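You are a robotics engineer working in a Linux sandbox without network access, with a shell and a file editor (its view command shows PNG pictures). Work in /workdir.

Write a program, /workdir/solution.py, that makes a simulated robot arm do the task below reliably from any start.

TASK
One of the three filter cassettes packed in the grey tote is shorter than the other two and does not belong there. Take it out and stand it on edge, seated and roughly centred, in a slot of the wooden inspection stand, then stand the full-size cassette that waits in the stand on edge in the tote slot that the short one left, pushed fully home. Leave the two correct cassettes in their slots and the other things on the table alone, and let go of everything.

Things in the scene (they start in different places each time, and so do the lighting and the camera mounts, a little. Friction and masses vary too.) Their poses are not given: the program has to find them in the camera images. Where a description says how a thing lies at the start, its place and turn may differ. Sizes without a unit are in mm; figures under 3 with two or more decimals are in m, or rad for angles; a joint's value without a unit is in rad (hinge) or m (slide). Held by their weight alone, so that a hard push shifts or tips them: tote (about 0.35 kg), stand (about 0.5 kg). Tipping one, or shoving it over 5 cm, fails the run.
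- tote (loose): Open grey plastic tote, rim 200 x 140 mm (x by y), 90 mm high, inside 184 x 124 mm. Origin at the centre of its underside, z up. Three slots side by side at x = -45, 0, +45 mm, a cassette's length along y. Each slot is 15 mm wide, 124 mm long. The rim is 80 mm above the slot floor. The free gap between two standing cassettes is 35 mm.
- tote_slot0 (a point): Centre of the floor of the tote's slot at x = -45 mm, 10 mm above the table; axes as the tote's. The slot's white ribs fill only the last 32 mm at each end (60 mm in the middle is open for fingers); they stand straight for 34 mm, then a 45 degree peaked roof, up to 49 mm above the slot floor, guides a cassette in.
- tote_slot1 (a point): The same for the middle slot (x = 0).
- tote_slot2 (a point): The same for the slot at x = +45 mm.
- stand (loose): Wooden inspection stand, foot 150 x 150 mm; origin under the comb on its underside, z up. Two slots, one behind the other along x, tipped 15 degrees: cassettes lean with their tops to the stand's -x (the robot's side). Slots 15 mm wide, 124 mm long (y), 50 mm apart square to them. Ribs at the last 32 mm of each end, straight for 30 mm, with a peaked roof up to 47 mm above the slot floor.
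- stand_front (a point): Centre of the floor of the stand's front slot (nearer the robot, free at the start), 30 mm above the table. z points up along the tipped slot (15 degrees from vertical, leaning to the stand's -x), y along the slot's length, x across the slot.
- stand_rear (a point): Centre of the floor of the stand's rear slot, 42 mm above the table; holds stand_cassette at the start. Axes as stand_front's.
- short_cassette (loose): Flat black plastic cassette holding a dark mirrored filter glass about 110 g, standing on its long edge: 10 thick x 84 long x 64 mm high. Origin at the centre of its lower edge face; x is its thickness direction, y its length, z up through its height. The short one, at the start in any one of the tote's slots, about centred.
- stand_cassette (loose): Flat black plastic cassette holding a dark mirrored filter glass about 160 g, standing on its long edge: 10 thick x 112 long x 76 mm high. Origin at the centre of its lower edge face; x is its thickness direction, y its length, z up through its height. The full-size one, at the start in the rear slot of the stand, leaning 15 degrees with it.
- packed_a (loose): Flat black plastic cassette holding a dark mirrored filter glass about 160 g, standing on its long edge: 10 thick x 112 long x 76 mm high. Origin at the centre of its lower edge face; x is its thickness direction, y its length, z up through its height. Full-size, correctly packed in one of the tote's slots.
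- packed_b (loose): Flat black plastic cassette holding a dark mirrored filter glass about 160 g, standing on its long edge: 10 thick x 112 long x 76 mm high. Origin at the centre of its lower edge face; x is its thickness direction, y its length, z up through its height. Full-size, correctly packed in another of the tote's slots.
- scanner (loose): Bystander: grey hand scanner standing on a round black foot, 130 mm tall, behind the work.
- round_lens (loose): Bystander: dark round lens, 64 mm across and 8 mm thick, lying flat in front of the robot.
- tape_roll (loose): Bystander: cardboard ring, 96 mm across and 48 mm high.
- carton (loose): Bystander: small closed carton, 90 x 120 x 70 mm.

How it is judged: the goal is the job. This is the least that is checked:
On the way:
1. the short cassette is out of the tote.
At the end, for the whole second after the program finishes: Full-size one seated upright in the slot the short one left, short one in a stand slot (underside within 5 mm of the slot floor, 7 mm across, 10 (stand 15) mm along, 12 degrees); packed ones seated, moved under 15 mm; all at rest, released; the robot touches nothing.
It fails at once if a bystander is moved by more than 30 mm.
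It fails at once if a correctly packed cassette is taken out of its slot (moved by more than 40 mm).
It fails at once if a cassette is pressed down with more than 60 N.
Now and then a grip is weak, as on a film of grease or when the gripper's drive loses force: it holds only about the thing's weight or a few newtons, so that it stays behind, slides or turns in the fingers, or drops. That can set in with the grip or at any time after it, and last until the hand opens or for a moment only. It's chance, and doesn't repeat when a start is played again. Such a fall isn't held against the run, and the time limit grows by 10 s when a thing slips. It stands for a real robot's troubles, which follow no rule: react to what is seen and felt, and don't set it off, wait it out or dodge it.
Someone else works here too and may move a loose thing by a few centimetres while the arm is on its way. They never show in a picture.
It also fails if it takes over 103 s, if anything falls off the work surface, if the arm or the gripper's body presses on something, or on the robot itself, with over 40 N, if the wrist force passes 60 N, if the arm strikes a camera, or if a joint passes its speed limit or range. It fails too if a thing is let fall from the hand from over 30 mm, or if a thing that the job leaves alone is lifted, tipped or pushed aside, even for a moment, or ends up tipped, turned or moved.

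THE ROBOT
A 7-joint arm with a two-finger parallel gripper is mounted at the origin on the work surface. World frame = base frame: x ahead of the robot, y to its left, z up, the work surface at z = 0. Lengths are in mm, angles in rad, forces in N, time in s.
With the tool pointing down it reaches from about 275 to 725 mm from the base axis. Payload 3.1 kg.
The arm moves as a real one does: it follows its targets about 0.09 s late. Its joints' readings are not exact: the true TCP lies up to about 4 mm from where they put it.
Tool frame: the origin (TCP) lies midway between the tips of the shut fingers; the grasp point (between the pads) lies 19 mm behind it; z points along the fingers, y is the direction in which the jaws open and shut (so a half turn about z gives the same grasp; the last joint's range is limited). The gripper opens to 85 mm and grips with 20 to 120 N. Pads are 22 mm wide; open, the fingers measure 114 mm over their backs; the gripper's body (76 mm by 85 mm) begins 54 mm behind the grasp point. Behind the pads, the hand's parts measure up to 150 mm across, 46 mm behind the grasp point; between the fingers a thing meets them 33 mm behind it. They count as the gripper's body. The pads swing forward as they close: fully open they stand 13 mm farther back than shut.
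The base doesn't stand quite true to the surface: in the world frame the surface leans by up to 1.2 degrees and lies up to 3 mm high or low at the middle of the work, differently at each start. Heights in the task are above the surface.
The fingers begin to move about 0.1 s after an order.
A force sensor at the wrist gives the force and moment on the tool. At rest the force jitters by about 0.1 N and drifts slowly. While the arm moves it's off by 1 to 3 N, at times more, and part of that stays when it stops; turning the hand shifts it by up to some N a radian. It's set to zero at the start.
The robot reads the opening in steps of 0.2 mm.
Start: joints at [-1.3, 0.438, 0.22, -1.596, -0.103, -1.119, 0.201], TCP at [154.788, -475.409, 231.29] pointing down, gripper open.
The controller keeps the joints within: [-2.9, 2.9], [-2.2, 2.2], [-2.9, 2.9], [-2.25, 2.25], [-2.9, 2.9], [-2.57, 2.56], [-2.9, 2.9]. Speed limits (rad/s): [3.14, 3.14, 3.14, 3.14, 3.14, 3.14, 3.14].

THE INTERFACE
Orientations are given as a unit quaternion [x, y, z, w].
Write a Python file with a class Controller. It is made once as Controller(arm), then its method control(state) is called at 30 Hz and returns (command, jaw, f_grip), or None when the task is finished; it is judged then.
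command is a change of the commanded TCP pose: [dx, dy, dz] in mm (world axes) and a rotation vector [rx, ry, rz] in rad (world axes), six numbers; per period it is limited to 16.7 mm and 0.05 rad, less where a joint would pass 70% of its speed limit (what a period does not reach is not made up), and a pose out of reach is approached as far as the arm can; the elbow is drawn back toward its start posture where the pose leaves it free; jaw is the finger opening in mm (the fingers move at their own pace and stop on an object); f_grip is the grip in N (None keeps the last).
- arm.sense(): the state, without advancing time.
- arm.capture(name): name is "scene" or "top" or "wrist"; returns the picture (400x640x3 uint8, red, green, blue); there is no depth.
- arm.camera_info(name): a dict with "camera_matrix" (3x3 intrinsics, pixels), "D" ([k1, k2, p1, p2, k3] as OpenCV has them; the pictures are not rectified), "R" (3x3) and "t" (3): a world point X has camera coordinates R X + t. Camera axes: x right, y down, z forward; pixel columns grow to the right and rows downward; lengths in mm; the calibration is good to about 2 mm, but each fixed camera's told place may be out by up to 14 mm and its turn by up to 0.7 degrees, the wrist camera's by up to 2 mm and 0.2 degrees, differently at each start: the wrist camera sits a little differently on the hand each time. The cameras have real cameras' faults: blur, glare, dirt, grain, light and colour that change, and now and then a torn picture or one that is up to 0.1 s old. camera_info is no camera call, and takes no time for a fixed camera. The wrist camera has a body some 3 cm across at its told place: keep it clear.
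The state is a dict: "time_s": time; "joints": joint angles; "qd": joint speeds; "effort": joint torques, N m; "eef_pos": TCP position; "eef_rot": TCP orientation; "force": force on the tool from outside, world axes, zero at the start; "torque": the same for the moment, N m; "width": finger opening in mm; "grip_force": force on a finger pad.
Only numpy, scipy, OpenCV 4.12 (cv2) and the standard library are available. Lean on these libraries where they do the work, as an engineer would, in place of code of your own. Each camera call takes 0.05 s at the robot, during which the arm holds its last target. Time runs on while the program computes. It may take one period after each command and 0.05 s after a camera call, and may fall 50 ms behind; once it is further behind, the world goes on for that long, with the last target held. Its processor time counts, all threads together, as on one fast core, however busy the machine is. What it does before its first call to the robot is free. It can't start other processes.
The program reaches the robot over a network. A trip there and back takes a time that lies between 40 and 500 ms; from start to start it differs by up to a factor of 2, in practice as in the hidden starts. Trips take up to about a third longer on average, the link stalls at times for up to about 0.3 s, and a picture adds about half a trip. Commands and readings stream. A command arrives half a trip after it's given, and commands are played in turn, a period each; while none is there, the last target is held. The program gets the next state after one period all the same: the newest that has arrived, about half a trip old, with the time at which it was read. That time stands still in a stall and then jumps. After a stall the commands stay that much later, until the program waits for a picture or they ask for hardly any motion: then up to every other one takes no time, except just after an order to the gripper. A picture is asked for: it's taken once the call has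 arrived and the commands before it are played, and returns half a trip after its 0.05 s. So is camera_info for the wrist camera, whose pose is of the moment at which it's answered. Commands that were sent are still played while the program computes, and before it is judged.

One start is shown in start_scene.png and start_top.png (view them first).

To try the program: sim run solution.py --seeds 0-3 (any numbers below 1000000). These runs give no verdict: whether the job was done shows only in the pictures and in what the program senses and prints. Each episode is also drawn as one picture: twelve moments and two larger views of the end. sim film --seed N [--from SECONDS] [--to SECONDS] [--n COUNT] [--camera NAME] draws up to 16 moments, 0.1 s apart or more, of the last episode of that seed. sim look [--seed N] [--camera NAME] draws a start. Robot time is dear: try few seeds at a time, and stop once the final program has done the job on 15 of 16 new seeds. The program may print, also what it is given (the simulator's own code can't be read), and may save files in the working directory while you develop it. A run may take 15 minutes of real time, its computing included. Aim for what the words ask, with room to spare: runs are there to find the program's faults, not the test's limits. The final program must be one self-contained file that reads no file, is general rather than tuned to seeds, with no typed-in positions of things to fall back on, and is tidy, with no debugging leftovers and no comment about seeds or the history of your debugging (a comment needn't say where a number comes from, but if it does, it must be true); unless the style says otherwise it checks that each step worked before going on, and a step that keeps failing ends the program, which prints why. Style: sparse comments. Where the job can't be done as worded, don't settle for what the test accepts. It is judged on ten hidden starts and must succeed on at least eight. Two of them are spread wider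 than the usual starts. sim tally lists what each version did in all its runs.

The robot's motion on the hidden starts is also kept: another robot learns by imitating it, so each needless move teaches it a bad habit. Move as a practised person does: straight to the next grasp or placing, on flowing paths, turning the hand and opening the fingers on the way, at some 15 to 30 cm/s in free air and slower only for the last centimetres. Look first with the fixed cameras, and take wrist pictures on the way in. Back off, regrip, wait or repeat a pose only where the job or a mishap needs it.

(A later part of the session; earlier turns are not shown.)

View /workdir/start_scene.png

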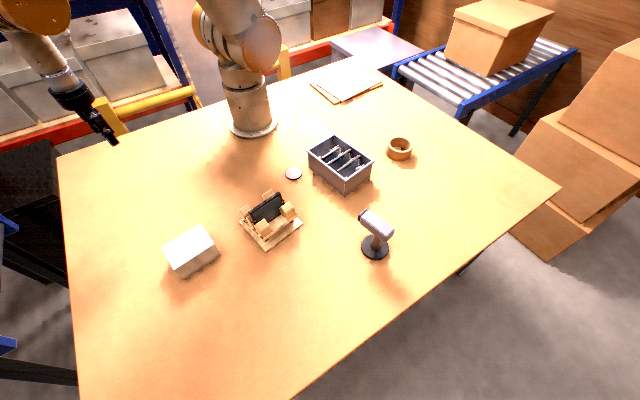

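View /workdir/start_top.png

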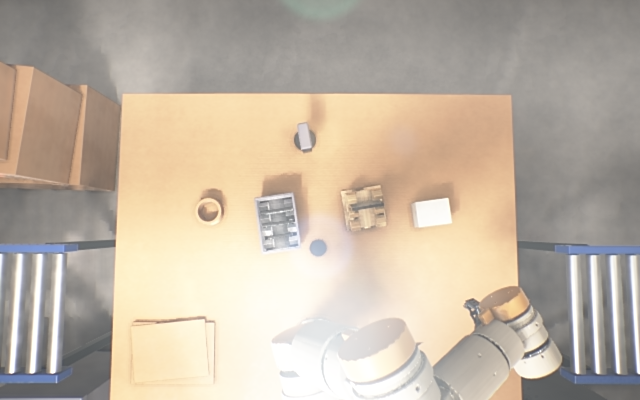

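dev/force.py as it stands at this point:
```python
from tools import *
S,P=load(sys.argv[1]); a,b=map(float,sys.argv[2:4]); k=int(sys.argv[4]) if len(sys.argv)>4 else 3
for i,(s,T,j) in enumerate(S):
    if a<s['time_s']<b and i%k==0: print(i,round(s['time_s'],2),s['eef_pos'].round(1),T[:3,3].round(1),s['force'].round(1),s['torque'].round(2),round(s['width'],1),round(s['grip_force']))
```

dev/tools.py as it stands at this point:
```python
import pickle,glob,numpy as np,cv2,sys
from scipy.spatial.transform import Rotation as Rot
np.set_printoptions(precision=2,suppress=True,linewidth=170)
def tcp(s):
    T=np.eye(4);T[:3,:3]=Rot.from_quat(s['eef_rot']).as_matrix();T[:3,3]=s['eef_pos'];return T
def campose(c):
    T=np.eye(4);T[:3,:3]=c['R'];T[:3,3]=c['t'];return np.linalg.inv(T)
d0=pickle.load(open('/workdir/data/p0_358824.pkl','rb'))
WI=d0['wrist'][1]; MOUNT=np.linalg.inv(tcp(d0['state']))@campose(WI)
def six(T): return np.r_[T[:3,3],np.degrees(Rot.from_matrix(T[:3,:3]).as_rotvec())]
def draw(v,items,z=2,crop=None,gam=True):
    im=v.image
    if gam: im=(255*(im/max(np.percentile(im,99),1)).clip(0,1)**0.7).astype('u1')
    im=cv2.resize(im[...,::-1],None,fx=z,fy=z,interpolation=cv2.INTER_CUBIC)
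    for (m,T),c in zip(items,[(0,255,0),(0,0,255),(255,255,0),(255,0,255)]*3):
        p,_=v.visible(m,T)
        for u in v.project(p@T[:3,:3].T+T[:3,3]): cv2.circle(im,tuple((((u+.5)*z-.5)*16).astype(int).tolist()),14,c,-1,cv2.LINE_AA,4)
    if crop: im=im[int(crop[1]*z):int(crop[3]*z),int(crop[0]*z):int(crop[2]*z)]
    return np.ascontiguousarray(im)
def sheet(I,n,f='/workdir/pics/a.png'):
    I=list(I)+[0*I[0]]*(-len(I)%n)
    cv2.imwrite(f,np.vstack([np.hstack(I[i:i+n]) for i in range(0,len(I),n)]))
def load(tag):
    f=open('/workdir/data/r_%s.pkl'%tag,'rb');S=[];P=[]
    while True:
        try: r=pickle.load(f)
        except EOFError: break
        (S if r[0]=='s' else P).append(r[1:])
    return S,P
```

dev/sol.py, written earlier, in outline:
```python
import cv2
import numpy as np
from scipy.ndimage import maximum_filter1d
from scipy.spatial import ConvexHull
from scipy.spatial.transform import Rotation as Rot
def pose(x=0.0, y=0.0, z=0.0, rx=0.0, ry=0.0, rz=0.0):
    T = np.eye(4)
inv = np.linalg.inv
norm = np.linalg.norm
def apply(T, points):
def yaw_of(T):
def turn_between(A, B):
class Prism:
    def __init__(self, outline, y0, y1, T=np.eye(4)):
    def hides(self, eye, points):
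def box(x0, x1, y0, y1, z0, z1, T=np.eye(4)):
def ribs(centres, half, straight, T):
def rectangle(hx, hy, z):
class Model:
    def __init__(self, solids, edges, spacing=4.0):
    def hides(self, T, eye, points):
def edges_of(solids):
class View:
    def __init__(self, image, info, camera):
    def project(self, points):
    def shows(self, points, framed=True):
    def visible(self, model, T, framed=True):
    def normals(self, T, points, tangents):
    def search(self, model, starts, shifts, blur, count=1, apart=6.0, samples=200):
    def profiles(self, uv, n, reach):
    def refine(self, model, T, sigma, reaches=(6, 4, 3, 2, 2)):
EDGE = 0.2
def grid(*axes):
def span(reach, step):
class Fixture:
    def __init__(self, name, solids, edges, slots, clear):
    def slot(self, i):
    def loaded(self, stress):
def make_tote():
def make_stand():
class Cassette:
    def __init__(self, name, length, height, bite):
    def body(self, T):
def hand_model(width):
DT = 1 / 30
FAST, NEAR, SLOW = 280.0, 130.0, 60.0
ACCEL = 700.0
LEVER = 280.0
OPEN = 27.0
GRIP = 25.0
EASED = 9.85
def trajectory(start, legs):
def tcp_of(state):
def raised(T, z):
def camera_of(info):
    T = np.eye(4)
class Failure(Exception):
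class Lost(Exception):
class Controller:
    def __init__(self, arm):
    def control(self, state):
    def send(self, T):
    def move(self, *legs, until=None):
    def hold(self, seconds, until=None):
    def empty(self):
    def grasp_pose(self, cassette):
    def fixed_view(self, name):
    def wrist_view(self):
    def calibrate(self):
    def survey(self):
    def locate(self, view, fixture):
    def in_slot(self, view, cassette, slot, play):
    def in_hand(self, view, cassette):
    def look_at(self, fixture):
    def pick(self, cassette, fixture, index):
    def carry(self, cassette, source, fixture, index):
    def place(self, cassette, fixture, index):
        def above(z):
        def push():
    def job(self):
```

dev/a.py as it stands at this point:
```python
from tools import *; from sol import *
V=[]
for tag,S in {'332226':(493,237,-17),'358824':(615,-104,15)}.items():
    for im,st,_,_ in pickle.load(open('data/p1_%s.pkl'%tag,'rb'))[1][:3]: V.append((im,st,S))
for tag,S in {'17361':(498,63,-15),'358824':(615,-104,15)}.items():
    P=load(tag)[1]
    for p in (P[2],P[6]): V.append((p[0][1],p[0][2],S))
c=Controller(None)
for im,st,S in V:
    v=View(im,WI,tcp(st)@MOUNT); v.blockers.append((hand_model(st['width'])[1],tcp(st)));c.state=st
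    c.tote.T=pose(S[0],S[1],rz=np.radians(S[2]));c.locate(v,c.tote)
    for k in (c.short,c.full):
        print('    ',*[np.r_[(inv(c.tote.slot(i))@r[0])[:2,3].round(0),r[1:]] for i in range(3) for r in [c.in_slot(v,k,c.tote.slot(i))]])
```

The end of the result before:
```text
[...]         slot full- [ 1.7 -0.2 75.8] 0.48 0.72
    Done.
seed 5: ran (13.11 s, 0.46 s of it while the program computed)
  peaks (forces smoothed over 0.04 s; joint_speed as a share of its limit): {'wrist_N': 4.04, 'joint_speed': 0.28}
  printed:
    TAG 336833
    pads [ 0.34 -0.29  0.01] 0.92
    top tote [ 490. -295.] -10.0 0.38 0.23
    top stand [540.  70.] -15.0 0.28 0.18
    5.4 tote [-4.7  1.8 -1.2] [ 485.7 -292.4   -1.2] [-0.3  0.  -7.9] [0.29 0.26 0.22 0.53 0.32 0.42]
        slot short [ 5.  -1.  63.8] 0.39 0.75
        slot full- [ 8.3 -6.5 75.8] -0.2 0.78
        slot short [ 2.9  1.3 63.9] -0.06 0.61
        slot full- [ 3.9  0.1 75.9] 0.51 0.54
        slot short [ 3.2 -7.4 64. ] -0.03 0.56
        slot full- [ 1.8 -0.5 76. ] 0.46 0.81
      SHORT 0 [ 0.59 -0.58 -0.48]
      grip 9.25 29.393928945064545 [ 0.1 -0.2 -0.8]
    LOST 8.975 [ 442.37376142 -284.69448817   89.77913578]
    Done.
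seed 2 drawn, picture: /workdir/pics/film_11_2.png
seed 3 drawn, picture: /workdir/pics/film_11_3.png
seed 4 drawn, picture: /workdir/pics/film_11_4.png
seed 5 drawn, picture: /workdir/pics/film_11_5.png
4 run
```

```bash
cd /workdir; python3 dev/force.py 17361 14.5 18.6 3;echo;  python3 dev/force.py 17361 29 32 3
cat > dev/a.py <<'E'
from tools import *; from sol import *
I=[]
for tag in ('525279','336833'):
    S,P=load(tag); c=Controller(None)
    (n,im,st,_,Ts),info,mount,side=P[2]
    v=View(im,WI,tcp(st)@mount); v.blockers.append((hand_model(st['width'])[1],tcp(st)))
    T=P[3][0][4]['tote']; m=c.tote.loaded(0)
    T2,s=v.refine(m,T,(5,5,6,.012,.012,.05),(8,6,4,3,2,2));print(six(T2),s)
    I+=[draw(v,[(m,t)],2.2,(130,20,560,330)) for t in (T,T2)]
sheet(I,2)
E
python3 dev/a.py
```

View /workdir/pics/a.png

```text
288 14.51 [ 472.  -240.3  119.3] [ 485.7 -241.3   70.7] [-0.9 -0.8 -1.5] [0.08 0.35 0.01] 9.4 29
291 14.61 [ 472.2 -240.9  106.9] [ 486.9 -241.6   65.8] [-0.5 -0.5 -1.8] [0.07 0.34 0.  ] 9.4 29
294 14.72 [ 473.6 -240.4   99.5] [ 487.4 -241.7   64. ] [-0.2 -0.2 -1.4] [0.09 0.31 0.02] 9.4 29
297 14.82 [ 476.7 -240.6   95.1] [ 487.4 -241.7   63.9] [-0.9 -0.7 -0.9] [0.08 0.29 0.01] 9.4 29
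300 14.89 [ 479.  -240.8   91.5] [ 487.4 -241.7   63.9] [-0.2 -0.2 -0.8] [0.08 0.29 0.01] 9.4 29
303 14.99 [ 480.9 -241.    85.8] [ 487.4 -241.7   63.9] [-1.  -0.5 -0.8] [0.08 0.3  0.02] 9.4 29
306 15.09 [ 482.5 -241.2   79.9] [ 487.4 -241.7   63.9] [-1.2 -0.1 -1. ] [0.06 0.28 0.02] 9.4 29
309 15.17 [ 483.4 -241.4   76.3] [ 487.4 -241.7   63.9] [-1.3 -0.2 -0.9] [0.09 0.33 0.02] 9.4 29
312 15.27 [ 485.3 -242.    71. ] [ 487.4 -241.7   63.9] [-0.8 -0.6 -1.2] [0.08 0.3  0.02] 9.4 29
315 15.39 [ 486.3 -242.1   64.7] [ 487.4 -241.7   63.9] [-0.3 -0.6 -1. ] [0.09 0.32 0.02] 9.4 29
318 15.49 [ 486.6 -242.4   63.5] [ 487.4 -241.7   63.9] [-0.6 -0.2 -0.4] [0.09 0.33 0.01] 9.4 29
321 15.59 [ 486.9 -242.8   63.9] [ 487.4 -241.7   63.9] [-0.7 -0.3 -0.3] [0.08 0.29 0.01] 9.8 14
324 15.69 [ 487.  -242.9   64.1] [ 487.5 -241.8   63.7] [-0.5 -0.4 -0.6] [0.07 0.31 0.01] 9.8 7
327 15.79 [ 487.1 -242.8   64.1] [ 487.6 -241.8   63.2] [-0.8 -0.3 -0.7] [0.08 0.32 0.02] 9.8 7
330 15.83 [ 487.2 -242.7   64.1] [ 487.8 -241.8   62.6] [-0.6 -0.2 -0.7] [0.09 0.31 0.01] 9.8 7
333 15.88 [ 487.2 -242.7   64.2] [ 487.9 -241.9   62. ] [-0.6 -0.1 -0.8] [0.09 0.31 0.01] 9.8 7
336 15.98 [ 487.3 -242.7   64.3] [ 488.1 -241.9   61.5] [-0.6 -0.1 -0.6] [0.08 0.32 0.01] 9.8 7
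339 16.1 [ 487.4 -242.7   64.4] [ 488.2 -241.9   60.9] [-0.8 -0.1 -0.6] [0.09 0.32 0.02] 9.8 7
342 16.2 [ 487.6 -242.7   64.5] [ 488.4 -242.    60.3] [-0.6 -0.2 -0.6] [0.09 0.32 0.  ] 9.8 7
345 16.3 [ 487.7 -242.7   64.6] [ 488.5 -242.    59.7] [-0.4 -0.3 -0.6] [0.09 0.31 0.01] 9.8 7
348 16.52 [ 487.6 -242.7   64.1] [ 488.7 -242.1   59.2] [-0.4 -0.6 -0.9] [0.08 0.31 0.01] 9.8 7
351 16.59 [ 487.4 -242.6   63.5] [ 488.8 -242.1   58.6] [-0.4 -0.4 -0.8] [0.09 0.32 0.  ] 9.8 7
354 16.69 [ 487.2 -242.4   62.6] [ 489.  -242.1   58. ] [-0.5 -0.6 -1.1] [0.08 0.32 0.02] 9.8 7
357 16.79 [ 487.  -242.4   62. ] [ 489.1 -242.2   57.4] [-0.5 -0.8 -1.1] [0.08 0.3  0.02] 9.8 7
360 16.79 [ 487.  -242.4   62. ] [ 489.3 -242.2   56.8] [-0.5 -0.8 -1.1] [0.08 0.3  0.02] 9.8 7
363 17.02 [ 487.3 -242.4   60.7] [ 489.4 -242.2   56.3] [-0.2 -0.6 -1.2] [0.08 0.3  0.02] 9.8 7
366 17.12 [ 487.5 -242.5   60.4] [ 489.6 -242.3   55.7] [-0.5 -0.3 -1.1] [0.08 0.31 0.01] 9.8 7
369 17.19 [ 487.8 -242.6   60.1] [ 489.7 -242.3   55.1] [-0.7 -0.6 -1.2] [0.08 0.3  0.01] 9.8 7
372 17.27 [ 488.  -242.8   59.8] [ 489.8 -242.3   54.9] [-2.4  1.2  5.8] [0.42 0.32 0.13] 9.8 8
375 17.37 [ 488.2 -242.9   59.7] [ 489.8 -242.3   54.9] [-5.5  4.3 15. ] [0.8  0.53 0.22] 9.8 9
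378 17.47 [ 488.3 -243.    59.5] [ 489.8 -242.3   54.9] [-6.8  4.3 17. ] [0.77 0.68 0.19] 9.8 9
381 17.58 [ 488.4 -243.2   58.9] [ 489.8 -242.3   54.9] [-6.8  3.8 17.8] [0.7  0.71 0.19] 9.8 10
384 17.68 [ 488.5 -243.3   58.3] [ 489.8 -242.3   54.9] [-7.1  3.7 18. ] [0.64 0.74 0.17] 9.8 10
387 17.76 [ 488.6 -243.4   57.9] [ 489.8 -242.3   54.9] [-7.1  3.6 18.5] [0.61 0.76 0.16] 9.8 10
390 17.86 [ 488.7 -243.6   57.3] [ 489.8 -242.3   54.9] [-7.7  3.4 18.9] [0.57 0.78 0.14] 9.8 10
393 17.96 [ 488.8 -243.7   56.8] [ 489.8 -242.3   54.9] [-7.8  3.2 19.1] [0.54 0.81 0.14] 9.8 10
396 18.07 [ 488.9 -243.8   56.2] [ 489.8 -242.3   54.9] [-7.5  2.9 19.7] [0.49 0.8  0.13] 9.8 10
399 18.17 [ 489.2 -243.1   55.1] [ 489.7 -242.3   55.3] [-0.6  0.  -0. ] [0.09 0.29 0.01] 22.0 0
402 18.3 [ 489.3 -243.    55. ] [ 488.7 -242.    59.1] [-0.6  0.1  0.4] [0.08 0.27 0.01] 27.0 0
405 18.4 [ 489.3 -242.9   55. ] [ 486.2 -241.4   68.6] [-0.6 -0.1  0.3] [0.06 0.27 0.01] 27.0 0
408 18.48 [ 489.6 -242.8   55.1] [ 483.  -240.6   80.9] [-0.5 -0.   0.3] [0.07 0.24 0.01] 27.0 0
411 18.58 [ 489.7 -243.2   55.3] [ 479.8 -239.7   93.5] [-0.6 -0.2  0.1] [0.05 0.25 0.  ] 27.0 0

654 29.03 [454.5  72.8  59.5] [454.3  72.7  56. ] [-0.5 -0.7 -2.5] [-0.    0.01  0.  ] 9.6 31
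657 29.11 [454.1  72.7  56.7] [454.3  72.7  56. ] [-0.1 -0.9 -2.4] [0.   0.03 0.02] 9.6 31
660 29.21 [454.3  72.6  55.9] [454.3  72.7  56. ] [-0.4 -1.  -1.7] [0.01 0.02 0.02] 9.6 31
663 29.4 [454.4  72.3  56.1] [454.3  72.7  56. ] [-0.4 -0.5 -1.6] [-0.   -0.    0.01] 9.8 8
666 29.5 [454.3  72.1  56.1] [454.3  72.7  55.8] [-0.5 -0.6 -1.6] [-0.    0.02  0.02] 9.8 8
669 29.6 [454.2  72.   56.2] [454.3  72.7  55.3] [-0.7 -0.7 -1.6] [-0.01  0.01  0.01] 9.8 8
672 29.7 [453.9  72.2  56.2] [454.3  72.7  54.7] [-0.4 -0.5 -1.8] [-0.    0.02  0.02] 9.8 8
675 29.76 [453.8  72.3  56.2] [454.3  72.7  54.1] [-0.8 -0.6 -1.9] [-0.    0.01  0.01] 9.8 8
678 29.85 [453.6  72.3  56.2] [454.3  72.7  53.5] [-0.7 -0.6 -1.8] [-0.    0.02  0.02] 9.8 8
681 29.95 [454.   72.5  56.4] [454.3  72.7  52.9] [-0.7 -0.9 -1.6] [0.01 0.01 0.02] 9.8 8
684 30.09 [454.5  72.7  56.2] [454.3  72.7  52.3] [-0.7 -0.8 -1.8] [-0.01  0.01  0.01] 9.8 8
687 30.19 [454.6  72.7  56.1] [454.3  72.7  51.7] [-0.7 -0.7 -1.8] [-0.    0.01  0.01] 9.8 8
690 30.31 [454.4  72.6  55.8] [454.3  72.7  51.1] [-0.5 -0.8 -1.7] [-0.01  0.01  0.01] 9.8 8
693 30.41 [454.1  72.5  55.2] [454.3  72.7  50.5] [-0.8 -0.4 -1.7] [-0.02  0.04  0.01] 9.8 8
696 30.48 [454.3  72.6  54.7] [454.3  72.7  49.9] [-0.6 -0.8 -1.7] [0.   0.01 0.01] 9.8 8
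699 30.48 [454.3  72.6  54.7] [454.3  72.7  49.3] [-0.6 -0.8 -1.7] [0.   0.01 0.01] 9.8 8
702 30.52 [454.4  72.7  54.5] [454.3  72.7  48.7] [-0.6 -0.5 -1.8] [0.   0.02 0.  ] 9.8 8
705 30.62 [454.5  72.7  53.9] [454.3  72.7  48.1] [-0.8 -0.6 -2. ] [0.   0.01 0.02] 9.8 8
708 30.88 [454.6  72.8  52.4] [454.3  72.7  47.5] [-0.4 -0.6 -1.9] [-0.    0.02  0.01] 9.8 8
711 31.01 [454.8  72.9  51.8] [454.3  72.7  47.1] [-1.1  0.3  2.7] [ 0.07  0.21 -0.02] 9.8 9
714 31.11 [454.9  72.9  51.6] [454.3  72.7  47.1] [-2.6  1.3 12.4] [ 0.29  0.68 -0.01] 9.8 10
717 31.2 [454.9  72.9  51.6] [454.3  72.7  47.1] [-2.8  1.3 12. ] [ 0.29  0.72 -0.01] 9.8 10
720 31.2 [454.9  72.9  51.6] [454.3  72.7  47.1] [-2.8  1.3 12. ] [ 0.29  0.72 -0.01] 9.8 10
723 31.28 [455.   72.9  51.6] [454.3  72.7  47.1] [-4.1  1.9 18.1] [ 0.42  1.04 -0.  ] 9.8 11
726 31.38 [455.2  72.8  51.5] [454.3  72.7  47.1] [-5.8  2.9 29.5] [0.72 1.49 0.  ] 10.0 14
729 31.51 [455.4  72.8  51.5] [454.3  72.7  47.1] [-8.2  2.9 34.5] [0.71 1.98 0.  ] 10.0 17
732 31.61 [455.4  72.7  50.9] [454.3  72.7  47.1] [-8.7  3.5 39.2] [ 0.92  2.08 -0.01] 10.0 18
735 31.8 [455.3  72.7  49.7] [454.3  72.7  47.1] [-8.   2.7 34.9] [ 0.76  1.94 -0.01] 10.0 17
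738 31.9 [455.3  73.   47.8] [454.3  72.7  47.2] [ 0.3  0.2 -1. ] [ 0.04 -0.06  0.01] 17.0 0
741 31.99 [455.6  73.   47.7] [454.3  72.7  49.5] [ 0.2 -0.3  0.1] [ 0.   -0.05  0.01] 26.8 0
[460.7  -88.02  -8.29   0.54  -0.57   2.41] 0.7459860362852362
[ 485.43 -293.02   -1.41   -0.69    0.26   -7.87] 0.5481961061715201
```

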